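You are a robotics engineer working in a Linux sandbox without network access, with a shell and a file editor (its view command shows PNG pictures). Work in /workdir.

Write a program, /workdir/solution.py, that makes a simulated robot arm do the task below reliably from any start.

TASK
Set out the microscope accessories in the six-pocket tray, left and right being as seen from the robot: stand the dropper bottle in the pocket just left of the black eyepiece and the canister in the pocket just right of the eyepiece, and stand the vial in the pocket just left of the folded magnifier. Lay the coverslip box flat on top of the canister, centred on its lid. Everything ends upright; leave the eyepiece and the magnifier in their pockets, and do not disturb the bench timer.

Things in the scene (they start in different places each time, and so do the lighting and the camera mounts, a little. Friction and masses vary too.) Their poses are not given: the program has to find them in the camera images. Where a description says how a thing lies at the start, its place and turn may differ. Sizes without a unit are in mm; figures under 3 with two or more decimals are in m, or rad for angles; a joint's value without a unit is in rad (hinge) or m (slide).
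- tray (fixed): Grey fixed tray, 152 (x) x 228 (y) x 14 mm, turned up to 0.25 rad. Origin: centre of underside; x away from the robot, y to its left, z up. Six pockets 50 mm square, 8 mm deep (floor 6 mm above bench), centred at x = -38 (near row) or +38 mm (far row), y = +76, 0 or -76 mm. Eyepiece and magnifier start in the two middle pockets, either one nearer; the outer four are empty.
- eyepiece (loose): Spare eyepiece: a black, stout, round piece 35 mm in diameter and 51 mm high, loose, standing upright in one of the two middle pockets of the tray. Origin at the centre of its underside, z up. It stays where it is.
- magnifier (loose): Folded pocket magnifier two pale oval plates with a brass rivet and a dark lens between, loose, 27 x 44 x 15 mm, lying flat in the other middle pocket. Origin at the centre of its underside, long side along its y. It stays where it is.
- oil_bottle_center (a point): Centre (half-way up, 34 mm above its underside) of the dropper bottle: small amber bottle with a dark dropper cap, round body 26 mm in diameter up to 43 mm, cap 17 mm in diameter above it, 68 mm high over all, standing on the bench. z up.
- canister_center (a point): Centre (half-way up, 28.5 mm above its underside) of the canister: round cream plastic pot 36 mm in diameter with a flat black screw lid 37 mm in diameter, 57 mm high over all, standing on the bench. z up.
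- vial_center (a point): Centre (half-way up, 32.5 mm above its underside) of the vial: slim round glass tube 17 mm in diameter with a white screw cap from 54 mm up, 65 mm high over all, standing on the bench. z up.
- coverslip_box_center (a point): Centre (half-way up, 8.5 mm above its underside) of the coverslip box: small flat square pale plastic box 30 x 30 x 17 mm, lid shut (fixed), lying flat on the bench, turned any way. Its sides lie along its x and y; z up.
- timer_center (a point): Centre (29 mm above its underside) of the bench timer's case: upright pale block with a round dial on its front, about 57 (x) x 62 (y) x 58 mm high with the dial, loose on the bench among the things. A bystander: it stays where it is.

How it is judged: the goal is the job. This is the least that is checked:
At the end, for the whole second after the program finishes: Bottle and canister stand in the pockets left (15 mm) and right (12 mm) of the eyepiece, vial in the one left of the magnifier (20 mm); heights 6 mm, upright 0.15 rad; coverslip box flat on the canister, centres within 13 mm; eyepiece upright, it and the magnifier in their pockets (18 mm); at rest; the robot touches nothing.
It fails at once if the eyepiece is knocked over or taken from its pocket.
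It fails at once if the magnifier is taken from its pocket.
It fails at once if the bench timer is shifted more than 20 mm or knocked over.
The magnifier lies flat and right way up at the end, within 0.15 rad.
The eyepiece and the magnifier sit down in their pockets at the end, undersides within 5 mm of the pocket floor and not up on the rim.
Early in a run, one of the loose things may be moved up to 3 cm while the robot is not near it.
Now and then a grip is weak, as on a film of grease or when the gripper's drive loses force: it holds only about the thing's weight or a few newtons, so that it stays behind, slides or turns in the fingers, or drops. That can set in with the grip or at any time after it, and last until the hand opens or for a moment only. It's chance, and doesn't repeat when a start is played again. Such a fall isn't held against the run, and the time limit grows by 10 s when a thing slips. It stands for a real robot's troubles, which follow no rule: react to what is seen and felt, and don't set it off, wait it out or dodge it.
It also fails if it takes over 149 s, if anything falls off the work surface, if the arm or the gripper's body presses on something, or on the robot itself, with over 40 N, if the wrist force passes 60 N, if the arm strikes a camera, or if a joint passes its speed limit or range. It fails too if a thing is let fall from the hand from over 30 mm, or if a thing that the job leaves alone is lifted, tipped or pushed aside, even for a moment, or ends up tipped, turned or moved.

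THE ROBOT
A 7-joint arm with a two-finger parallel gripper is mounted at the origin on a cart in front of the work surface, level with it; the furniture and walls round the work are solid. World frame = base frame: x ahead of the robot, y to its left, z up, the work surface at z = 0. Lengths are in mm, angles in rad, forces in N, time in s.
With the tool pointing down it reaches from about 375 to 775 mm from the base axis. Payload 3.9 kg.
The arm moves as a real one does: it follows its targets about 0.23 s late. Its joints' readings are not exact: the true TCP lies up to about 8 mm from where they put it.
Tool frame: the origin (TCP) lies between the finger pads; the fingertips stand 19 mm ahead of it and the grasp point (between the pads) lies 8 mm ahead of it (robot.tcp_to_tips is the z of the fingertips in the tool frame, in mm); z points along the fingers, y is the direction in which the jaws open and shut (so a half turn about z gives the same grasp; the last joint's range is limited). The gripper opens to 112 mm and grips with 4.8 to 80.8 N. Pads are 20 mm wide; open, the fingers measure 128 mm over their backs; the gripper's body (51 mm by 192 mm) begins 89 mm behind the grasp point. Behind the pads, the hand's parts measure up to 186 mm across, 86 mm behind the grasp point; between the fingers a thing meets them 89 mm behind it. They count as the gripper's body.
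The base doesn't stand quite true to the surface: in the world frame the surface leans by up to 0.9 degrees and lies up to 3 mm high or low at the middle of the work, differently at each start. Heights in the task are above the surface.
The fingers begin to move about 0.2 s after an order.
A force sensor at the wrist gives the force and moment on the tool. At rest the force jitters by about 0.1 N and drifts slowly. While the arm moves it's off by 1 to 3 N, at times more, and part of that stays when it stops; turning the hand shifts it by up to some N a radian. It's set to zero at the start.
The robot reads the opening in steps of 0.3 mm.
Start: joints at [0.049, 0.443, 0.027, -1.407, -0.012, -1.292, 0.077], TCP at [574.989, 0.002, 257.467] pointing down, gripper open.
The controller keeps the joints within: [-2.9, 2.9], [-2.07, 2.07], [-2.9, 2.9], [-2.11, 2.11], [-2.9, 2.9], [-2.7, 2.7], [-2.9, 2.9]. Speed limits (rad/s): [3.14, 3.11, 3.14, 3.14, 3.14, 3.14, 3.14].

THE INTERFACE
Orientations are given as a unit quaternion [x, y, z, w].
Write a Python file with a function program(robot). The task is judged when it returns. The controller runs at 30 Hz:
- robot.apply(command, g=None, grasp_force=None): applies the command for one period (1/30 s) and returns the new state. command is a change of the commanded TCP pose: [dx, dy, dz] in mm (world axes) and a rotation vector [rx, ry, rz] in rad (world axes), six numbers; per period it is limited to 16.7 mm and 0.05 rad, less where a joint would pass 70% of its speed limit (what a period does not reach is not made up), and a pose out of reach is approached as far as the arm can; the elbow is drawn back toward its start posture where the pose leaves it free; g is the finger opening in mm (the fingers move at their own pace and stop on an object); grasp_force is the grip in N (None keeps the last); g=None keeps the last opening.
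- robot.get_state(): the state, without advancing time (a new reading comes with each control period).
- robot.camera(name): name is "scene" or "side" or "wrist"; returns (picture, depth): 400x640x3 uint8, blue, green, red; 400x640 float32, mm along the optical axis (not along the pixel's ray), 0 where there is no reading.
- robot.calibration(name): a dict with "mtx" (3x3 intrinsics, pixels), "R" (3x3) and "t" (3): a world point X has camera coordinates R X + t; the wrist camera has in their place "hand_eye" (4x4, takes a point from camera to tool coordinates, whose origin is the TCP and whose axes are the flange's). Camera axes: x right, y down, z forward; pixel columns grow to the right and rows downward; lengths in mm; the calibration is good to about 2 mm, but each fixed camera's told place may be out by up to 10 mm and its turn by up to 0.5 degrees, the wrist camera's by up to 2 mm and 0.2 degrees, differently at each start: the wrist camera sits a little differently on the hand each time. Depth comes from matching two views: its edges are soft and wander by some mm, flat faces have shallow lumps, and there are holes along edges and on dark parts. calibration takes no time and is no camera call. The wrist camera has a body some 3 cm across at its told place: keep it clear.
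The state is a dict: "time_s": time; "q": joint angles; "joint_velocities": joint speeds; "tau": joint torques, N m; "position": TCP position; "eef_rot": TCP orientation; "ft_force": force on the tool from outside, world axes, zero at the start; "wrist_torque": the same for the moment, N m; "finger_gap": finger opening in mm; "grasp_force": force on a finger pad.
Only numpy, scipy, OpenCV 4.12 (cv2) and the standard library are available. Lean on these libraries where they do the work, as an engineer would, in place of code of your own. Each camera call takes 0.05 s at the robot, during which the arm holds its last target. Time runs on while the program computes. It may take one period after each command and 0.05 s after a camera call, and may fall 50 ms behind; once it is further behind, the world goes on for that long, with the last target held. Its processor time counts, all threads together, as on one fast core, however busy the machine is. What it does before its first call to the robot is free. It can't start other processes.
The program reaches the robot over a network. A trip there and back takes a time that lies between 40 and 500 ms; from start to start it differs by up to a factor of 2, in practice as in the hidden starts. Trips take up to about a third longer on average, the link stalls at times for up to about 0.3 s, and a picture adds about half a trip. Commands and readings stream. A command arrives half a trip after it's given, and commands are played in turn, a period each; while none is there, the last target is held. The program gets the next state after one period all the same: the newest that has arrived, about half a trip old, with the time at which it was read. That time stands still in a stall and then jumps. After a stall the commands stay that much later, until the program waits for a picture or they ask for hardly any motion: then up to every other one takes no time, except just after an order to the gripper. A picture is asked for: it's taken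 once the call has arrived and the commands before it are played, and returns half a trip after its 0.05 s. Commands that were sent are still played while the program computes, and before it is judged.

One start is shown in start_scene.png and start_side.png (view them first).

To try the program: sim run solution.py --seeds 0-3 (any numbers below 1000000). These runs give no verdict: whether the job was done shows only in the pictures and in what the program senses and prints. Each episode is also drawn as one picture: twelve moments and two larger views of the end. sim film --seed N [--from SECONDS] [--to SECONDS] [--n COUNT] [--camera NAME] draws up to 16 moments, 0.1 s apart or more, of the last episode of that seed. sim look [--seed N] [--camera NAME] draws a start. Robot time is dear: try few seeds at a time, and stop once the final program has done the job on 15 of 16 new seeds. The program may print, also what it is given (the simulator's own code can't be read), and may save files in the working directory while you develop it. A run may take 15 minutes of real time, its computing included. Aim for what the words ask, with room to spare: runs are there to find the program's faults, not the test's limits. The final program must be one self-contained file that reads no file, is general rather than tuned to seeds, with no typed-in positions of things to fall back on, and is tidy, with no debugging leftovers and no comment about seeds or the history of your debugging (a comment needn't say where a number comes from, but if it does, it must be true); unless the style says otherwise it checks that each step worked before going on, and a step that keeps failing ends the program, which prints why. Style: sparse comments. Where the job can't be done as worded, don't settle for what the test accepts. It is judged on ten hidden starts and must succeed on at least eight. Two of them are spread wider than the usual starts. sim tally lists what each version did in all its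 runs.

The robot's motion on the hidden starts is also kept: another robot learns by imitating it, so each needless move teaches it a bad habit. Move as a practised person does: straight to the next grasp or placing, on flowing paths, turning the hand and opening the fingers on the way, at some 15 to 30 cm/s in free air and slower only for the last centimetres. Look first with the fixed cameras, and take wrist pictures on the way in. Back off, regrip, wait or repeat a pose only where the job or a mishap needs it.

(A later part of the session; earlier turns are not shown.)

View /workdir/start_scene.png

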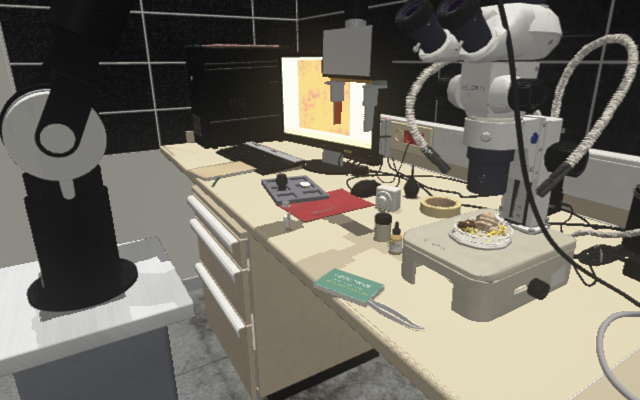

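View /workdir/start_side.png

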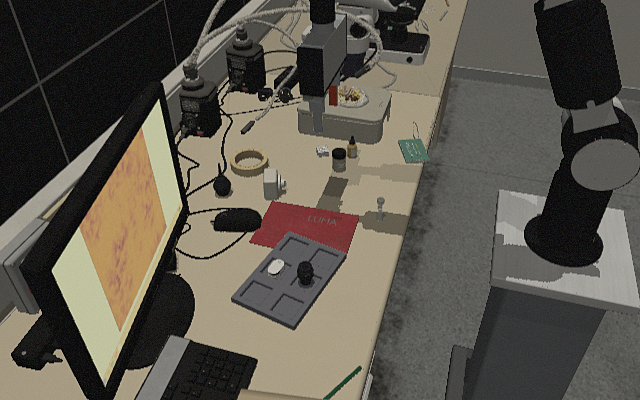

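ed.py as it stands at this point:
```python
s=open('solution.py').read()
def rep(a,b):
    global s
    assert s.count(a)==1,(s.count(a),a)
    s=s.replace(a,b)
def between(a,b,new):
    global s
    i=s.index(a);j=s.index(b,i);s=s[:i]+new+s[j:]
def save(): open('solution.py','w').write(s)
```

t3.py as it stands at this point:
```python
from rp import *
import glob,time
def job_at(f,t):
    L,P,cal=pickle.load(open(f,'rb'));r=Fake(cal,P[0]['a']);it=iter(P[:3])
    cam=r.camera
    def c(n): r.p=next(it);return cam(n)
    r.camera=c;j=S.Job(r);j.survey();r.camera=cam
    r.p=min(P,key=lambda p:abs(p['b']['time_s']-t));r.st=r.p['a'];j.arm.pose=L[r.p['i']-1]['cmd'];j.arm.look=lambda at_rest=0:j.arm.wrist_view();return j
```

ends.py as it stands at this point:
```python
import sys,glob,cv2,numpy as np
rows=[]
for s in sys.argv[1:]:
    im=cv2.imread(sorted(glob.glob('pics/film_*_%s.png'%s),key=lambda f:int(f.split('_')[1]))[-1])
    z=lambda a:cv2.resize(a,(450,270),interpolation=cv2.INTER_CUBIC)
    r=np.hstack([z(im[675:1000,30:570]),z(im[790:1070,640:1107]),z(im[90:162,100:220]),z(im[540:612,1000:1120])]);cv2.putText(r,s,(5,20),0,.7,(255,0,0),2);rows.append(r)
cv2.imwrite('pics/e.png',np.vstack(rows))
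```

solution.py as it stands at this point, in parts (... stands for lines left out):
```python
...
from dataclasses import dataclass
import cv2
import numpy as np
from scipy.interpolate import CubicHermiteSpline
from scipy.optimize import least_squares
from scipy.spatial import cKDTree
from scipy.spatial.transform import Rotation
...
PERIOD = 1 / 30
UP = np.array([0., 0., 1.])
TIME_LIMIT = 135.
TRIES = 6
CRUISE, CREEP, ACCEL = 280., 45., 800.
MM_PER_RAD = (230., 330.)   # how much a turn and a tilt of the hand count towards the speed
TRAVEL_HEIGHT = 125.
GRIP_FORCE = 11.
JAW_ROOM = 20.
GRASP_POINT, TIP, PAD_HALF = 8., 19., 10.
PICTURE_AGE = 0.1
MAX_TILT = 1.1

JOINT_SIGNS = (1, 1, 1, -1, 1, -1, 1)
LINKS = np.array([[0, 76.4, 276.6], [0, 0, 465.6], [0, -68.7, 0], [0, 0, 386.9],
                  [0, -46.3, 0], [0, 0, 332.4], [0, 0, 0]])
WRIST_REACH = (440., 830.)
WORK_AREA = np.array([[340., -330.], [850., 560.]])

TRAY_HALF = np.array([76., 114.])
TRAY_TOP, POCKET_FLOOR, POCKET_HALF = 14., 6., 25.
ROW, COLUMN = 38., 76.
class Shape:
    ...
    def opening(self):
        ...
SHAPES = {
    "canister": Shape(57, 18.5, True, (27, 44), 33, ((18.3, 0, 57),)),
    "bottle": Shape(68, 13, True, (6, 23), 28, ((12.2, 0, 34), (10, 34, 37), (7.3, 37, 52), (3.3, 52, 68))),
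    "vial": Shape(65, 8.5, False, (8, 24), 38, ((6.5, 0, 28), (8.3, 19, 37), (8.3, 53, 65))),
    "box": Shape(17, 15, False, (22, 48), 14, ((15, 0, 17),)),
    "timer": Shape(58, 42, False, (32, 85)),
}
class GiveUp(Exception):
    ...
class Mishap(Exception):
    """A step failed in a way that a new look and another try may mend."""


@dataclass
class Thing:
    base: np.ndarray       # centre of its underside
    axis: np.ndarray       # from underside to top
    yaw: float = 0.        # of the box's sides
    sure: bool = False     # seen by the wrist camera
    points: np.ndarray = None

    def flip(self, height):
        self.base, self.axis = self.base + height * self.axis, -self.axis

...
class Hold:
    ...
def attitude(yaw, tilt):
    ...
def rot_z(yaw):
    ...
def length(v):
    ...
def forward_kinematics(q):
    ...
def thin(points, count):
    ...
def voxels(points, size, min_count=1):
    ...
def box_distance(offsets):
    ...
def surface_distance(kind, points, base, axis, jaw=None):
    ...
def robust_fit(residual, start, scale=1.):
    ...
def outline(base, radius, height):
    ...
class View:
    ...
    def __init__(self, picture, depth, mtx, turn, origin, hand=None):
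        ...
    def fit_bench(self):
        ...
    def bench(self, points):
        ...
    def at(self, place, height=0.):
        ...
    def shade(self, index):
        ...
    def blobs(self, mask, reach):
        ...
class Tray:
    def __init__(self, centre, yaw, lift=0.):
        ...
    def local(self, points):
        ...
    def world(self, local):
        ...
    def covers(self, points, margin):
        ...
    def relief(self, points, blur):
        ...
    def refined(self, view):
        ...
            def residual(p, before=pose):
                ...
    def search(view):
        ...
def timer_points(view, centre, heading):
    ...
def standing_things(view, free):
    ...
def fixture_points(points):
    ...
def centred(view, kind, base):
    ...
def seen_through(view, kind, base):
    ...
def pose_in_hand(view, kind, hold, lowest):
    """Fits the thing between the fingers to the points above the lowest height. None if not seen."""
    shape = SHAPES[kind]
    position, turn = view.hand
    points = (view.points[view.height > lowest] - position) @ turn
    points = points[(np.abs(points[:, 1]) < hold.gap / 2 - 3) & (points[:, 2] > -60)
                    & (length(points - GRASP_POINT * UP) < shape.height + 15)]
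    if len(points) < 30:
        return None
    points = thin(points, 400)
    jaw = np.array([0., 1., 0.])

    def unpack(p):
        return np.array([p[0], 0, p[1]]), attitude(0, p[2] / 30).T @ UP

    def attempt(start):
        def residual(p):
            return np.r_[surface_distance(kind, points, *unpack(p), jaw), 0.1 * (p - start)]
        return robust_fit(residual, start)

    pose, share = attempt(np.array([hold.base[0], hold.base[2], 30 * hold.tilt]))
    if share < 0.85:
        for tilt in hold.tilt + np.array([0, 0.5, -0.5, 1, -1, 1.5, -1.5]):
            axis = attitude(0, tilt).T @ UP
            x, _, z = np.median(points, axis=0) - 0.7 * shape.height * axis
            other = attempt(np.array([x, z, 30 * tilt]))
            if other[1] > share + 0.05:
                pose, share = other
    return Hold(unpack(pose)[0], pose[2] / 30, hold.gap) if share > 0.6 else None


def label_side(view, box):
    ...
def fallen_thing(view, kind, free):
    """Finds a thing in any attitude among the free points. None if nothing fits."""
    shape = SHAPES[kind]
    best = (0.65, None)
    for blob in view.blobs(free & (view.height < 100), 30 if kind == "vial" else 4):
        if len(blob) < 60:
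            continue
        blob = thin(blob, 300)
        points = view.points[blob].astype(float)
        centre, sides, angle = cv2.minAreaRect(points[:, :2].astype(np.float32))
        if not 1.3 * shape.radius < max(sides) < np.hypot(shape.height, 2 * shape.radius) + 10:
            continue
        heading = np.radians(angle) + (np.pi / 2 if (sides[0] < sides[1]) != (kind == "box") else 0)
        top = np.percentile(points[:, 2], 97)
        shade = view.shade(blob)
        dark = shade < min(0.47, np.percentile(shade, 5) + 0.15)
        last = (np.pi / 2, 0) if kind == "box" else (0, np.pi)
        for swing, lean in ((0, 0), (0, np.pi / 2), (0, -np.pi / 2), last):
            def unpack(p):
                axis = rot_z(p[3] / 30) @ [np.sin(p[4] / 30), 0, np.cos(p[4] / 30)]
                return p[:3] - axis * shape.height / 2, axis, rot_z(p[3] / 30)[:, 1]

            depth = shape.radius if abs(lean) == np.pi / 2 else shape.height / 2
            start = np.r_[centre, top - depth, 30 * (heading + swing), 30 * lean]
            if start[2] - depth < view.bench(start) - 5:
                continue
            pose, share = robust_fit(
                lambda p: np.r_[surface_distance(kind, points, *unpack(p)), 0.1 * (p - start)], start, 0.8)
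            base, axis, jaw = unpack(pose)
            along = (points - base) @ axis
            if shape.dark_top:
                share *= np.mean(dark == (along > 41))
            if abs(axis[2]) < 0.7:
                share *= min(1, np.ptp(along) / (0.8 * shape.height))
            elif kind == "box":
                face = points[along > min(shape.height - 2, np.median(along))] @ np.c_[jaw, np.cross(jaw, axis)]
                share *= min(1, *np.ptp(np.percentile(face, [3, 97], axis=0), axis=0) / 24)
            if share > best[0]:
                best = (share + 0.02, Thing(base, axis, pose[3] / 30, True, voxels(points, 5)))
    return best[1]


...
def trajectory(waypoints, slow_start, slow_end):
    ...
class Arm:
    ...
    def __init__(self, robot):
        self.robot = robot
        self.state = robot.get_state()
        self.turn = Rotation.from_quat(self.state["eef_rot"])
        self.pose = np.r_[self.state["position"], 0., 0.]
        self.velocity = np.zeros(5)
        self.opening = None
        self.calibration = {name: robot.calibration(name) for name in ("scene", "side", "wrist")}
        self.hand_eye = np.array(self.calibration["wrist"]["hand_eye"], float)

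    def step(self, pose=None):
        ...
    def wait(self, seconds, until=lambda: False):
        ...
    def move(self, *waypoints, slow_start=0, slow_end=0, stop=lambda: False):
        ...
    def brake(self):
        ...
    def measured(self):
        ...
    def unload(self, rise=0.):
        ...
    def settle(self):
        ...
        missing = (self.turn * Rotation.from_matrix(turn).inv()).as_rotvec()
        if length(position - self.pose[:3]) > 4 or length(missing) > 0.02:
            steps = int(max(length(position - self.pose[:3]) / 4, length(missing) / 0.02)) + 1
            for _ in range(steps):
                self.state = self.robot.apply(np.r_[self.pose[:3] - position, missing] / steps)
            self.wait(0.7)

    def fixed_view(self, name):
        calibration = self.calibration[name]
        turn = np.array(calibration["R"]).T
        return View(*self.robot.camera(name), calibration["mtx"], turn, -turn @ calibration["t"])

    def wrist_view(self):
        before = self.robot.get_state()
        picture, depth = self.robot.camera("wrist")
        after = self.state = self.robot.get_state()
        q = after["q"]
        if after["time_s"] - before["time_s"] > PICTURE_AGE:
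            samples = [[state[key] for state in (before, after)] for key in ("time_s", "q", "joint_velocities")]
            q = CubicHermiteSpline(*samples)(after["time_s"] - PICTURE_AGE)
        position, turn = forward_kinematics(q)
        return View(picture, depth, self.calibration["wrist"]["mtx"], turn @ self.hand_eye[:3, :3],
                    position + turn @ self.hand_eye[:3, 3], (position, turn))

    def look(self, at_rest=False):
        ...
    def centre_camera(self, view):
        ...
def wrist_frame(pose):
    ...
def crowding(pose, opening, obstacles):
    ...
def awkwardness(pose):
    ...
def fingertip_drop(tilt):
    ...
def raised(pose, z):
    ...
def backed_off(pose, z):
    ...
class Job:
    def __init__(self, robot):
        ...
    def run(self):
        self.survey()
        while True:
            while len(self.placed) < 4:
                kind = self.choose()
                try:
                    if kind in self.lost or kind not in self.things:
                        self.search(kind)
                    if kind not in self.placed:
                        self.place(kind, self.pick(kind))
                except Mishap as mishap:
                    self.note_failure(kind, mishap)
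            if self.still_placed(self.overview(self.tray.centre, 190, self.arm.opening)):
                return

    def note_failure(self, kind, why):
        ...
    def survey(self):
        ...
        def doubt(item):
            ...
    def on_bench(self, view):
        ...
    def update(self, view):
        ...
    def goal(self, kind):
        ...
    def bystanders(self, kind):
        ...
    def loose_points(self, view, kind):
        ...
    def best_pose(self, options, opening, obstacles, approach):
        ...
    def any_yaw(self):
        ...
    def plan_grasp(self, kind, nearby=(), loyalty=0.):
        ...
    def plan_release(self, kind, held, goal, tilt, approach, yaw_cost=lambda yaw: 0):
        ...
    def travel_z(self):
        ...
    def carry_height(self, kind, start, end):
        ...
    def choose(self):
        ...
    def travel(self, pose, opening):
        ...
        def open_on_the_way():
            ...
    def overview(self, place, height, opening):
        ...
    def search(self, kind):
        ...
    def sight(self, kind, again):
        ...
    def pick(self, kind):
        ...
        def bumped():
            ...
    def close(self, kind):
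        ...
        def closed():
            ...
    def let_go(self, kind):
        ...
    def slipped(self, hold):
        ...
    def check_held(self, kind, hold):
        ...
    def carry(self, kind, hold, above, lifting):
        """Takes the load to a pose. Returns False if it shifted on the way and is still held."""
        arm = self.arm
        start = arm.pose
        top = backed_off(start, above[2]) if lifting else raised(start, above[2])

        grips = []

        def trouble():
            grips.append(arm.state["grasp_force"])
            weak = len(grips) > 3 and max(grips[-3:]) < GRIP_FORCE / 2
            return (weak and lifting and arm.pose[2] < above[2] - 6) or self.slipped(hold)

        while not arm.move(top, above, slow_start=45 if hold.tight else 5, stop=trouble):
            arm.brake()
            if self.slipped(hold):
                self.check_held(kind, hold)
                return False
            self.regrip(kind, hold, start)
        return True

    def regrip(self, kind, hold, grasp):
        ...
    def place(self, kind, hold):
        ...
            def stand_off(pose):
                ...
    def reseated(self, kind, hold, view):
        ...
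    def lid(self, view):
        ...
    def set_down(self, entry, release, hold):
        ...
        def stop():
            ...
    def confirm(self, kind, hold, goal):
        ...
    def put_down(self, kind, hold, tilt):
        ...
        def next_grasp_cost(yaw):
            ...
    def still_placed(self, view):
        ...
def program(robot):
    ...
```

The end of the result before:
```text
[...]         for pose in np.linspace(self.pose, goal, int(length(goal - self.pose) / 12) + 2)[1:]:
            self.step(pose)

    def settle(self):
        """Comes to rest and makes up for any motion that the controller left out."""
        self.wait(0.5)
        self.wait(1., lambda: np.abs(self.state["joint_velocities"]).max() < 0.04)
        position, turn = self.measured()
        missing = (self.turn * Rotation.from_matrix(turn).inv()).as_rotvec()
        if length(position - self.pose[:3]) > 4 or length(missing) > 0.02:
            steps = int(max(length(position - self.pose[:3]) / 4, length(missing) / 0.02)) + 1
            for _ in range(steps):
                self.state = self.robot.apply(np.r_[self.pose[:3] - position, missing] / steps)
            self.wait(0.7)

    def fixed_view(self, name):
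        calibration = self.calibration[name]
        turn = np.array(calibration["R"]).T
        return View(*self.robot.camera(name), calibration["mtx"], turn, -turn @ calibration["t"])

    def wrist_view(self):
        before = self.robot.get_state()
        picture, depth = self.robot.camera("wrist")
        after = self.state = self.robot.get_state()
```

```bash
cd /workdir; python3 - <<'E'
from ed import *
import ed
between("    def fixed_view(","        q = after[\"q\"]",'''    def shoot(self, name):
        """The picture and depth, the states before and after, and whether the link stalled meanwhile."""
        before = self.robot.get_state()
        picture, depth = self.robot.camera(name)
        after = self.state = self.robot.get_state()
        took = after["time_s"] - before["time_s"]
        self.quickest_shot = min(self.quickest_shot, took)
        return picture, depth, before, after, took > 1.4 * self.quickest_shot + 0.1

    def fixed_view(self, name):
        calibration = self.calibration[name]
        turn = np.array(calibration["R"]).T
        return View(*self.shoot(name)[:2], calibration["mtx"], turn, -turn @ calibration["t"])

    def wrist_view(self):
        """A wrist picture, placed by where the hand was when it was taken."""
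        picture, depth, before, after, stalled = self.shoot("wrist")
        if stalled and length(after["position"] - before["position"]) > 3:
            picture, depth, before, after, _ = self.shoot("wrist")
''')
rep("""        self.opening = None
""","""        self.opening = None
        self.quickest_shot = np.inf
""")
rep("self.overview(self.tray.centre, 190, self.arm.opening)",'self.overview(self.goal("box"), 170, self.arm.opening)')
rep("MAX_TILT = 1.1\n","MAX_TILT = 1.1\nLEVER = 30.                 # angles are fitted as arcs of this radius\n")
for a in("p[2] / 30","30 * hold.tilt","30 * tilt","pose[2] / 30","p[3] / 30","p[4] / 30","30 * (heading + swing), 30 * lean","pose[3] / 30"):
    assert a in ed.s,a
    ed.s=ed.s.replace(a,a.replace("30","LEVER"))
rep("""                axis = rot_z(p[3] / LEVER) @ [np.sin(p[4] / LEVER), 0, np.cos(p[4] / LEVER)]
                return p[:3] - axis * shape.height / 2, axis, rot_z(p[3] / LEVER)[:, 1]""","""                turn = Rotation.from_euler("ZY", p[3:] / LEVER).as_matrix()
                return p[:3] - turn[:, 2] * shape.height / 2, turn[:, 2], turn[:, 1]""")
rep("    yaw: float = 0.        # of the box's sides","    yaw: float = 0.        # of its sides, if it is not round")
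rep("""                free &= (length(points[:, :2] - thing.base[:2]) > radius) \\
                    | (points[:, 2] > thing.base[2] + shape.height + 5)""","""                over = points[:, 2] > thing.base[2] + shape.height + 5
                free &= over | (length(points[:, :2] - thing.base[:2]) > radius)""")
rep("""            if np.all(np.abs([length(shift[:2]), *shift[3:]]) < ((12, 0.3, 0.1) if tight else (45, 1.7, 0.1))) \\
                    and not rolling:""","""            allowed = (12, 0.3, 0.1) if tight else (45, 1.7, 0.1)
            if np.all(np.abs([length(shift[:2]), *shift[3:]]) < allowed) and not rolling:""")
rep("""        start = arm.pose
        top = backed_off(start, above[2]) if lifting else raised(start, above[2])

        grips = []
""","""        start = arm.pose
        top = backed_off(start, above[2]) if lifting else raised(start, above[2])
        grips = []
""")
save()
E
python3 - <<'E'
from t3 import *
j=job_at('d/r_550_213.pkl',7.6);j.things.pop('vial');vw=j.arm.look();j.view=vw;r=S.fallen_thing(vw,'vial',j.loose_points(vw,'vial'));print(r.base,r.axis)
E
md5sum solution.py; sim run solution.py --seeds 200-207 | grep -v drawn; python3 ends.py 200 201 202 203 204 205 206 207
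```

View /workdir/pics/e.png

```text
[671.09 120.69  17.42] [0.29 0.96 0.01]
afc1375d76c8261d4055a9bffacc8215  solution.py
seed 200: ran (39.24 s, 0.53 s of it while the program computed)
  peaks (forces smoothed over 0.04 s; joint_speed as a share of its limit): {'wrist_N': 8.01, 'joint_speed': 0.35}
  printed:
    Done after 37.9 s.
seed 201: ran (37.51 s, 0.64 s of it while the program computed)
  peaks (forces smoothed over 0.04 s; joint_speed as a share of its limit): {'wrist_N': 21.08, 'joint_speed': 0.3}
  printed:
    Done after 36.2 s.
seed 202: ran (36.26 s, 0.57 s of it while the program computed)
  peaks (forces smoothed over 0.04 s; joint_speed as a share of its limit): {'wrist_N': 7.72, 'joint_speed': 0.3}
  printed:
    Done after 34.9 s.
seed 203: ran (35.81 s, 0.37 s of it while the program computed)
  peaks (forces smoothed over 0.04 s; joint_speed as a share of its limit): {'wrist_N': 15.78, 'joint_speed': 0.23}
  printed:
    Done after 34.5 s.
seed 204: ran (42.03 s, 0.35 s of it while the program computed)
  peaks (forces smoothed over 0.04 s; joint_speed as a share of its limit): {'wrist_N': 8.67, 'joint_speed': 0.31}
  printed:
    Done after 40.7 s.
seed 205: stopped at 14.09 s: the arm or the gripper's body pressed on something with over 40 N (gripper body/arm wrist3 on stereo_microscope_c1) (14.09 s, 0.39 s of it while the program computed)
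  peaks (forces smoothed over 0.04 s; joint_speed as a share of its limit): {'wrist_N': 42.13, 'joint_speed': 0.18}
  printed:
    13.2 s, vial: the hand met something on the way down
seed 206: ran (37.88 s, 0.69 s of it while the program computed)
  peaks (forces smoothed over 0.04 s; joint_speed as a share of its limit): {'wrist_N': 13.46, 'joint_speed': 0.29}
  printed:
    Done after 36.5 s.
seed 207: ran (41.2 s, 0.3 s of it while the program computed)
  peaks (forces smoothed over 0.04 s; joint_speed as a share of its limit): {'wrist_N': 12.07, 'joint_speed': 0.29}
  printed:
    14.1 s, canister: the grip went weak
    Done after 39.9 s.
8 run
```

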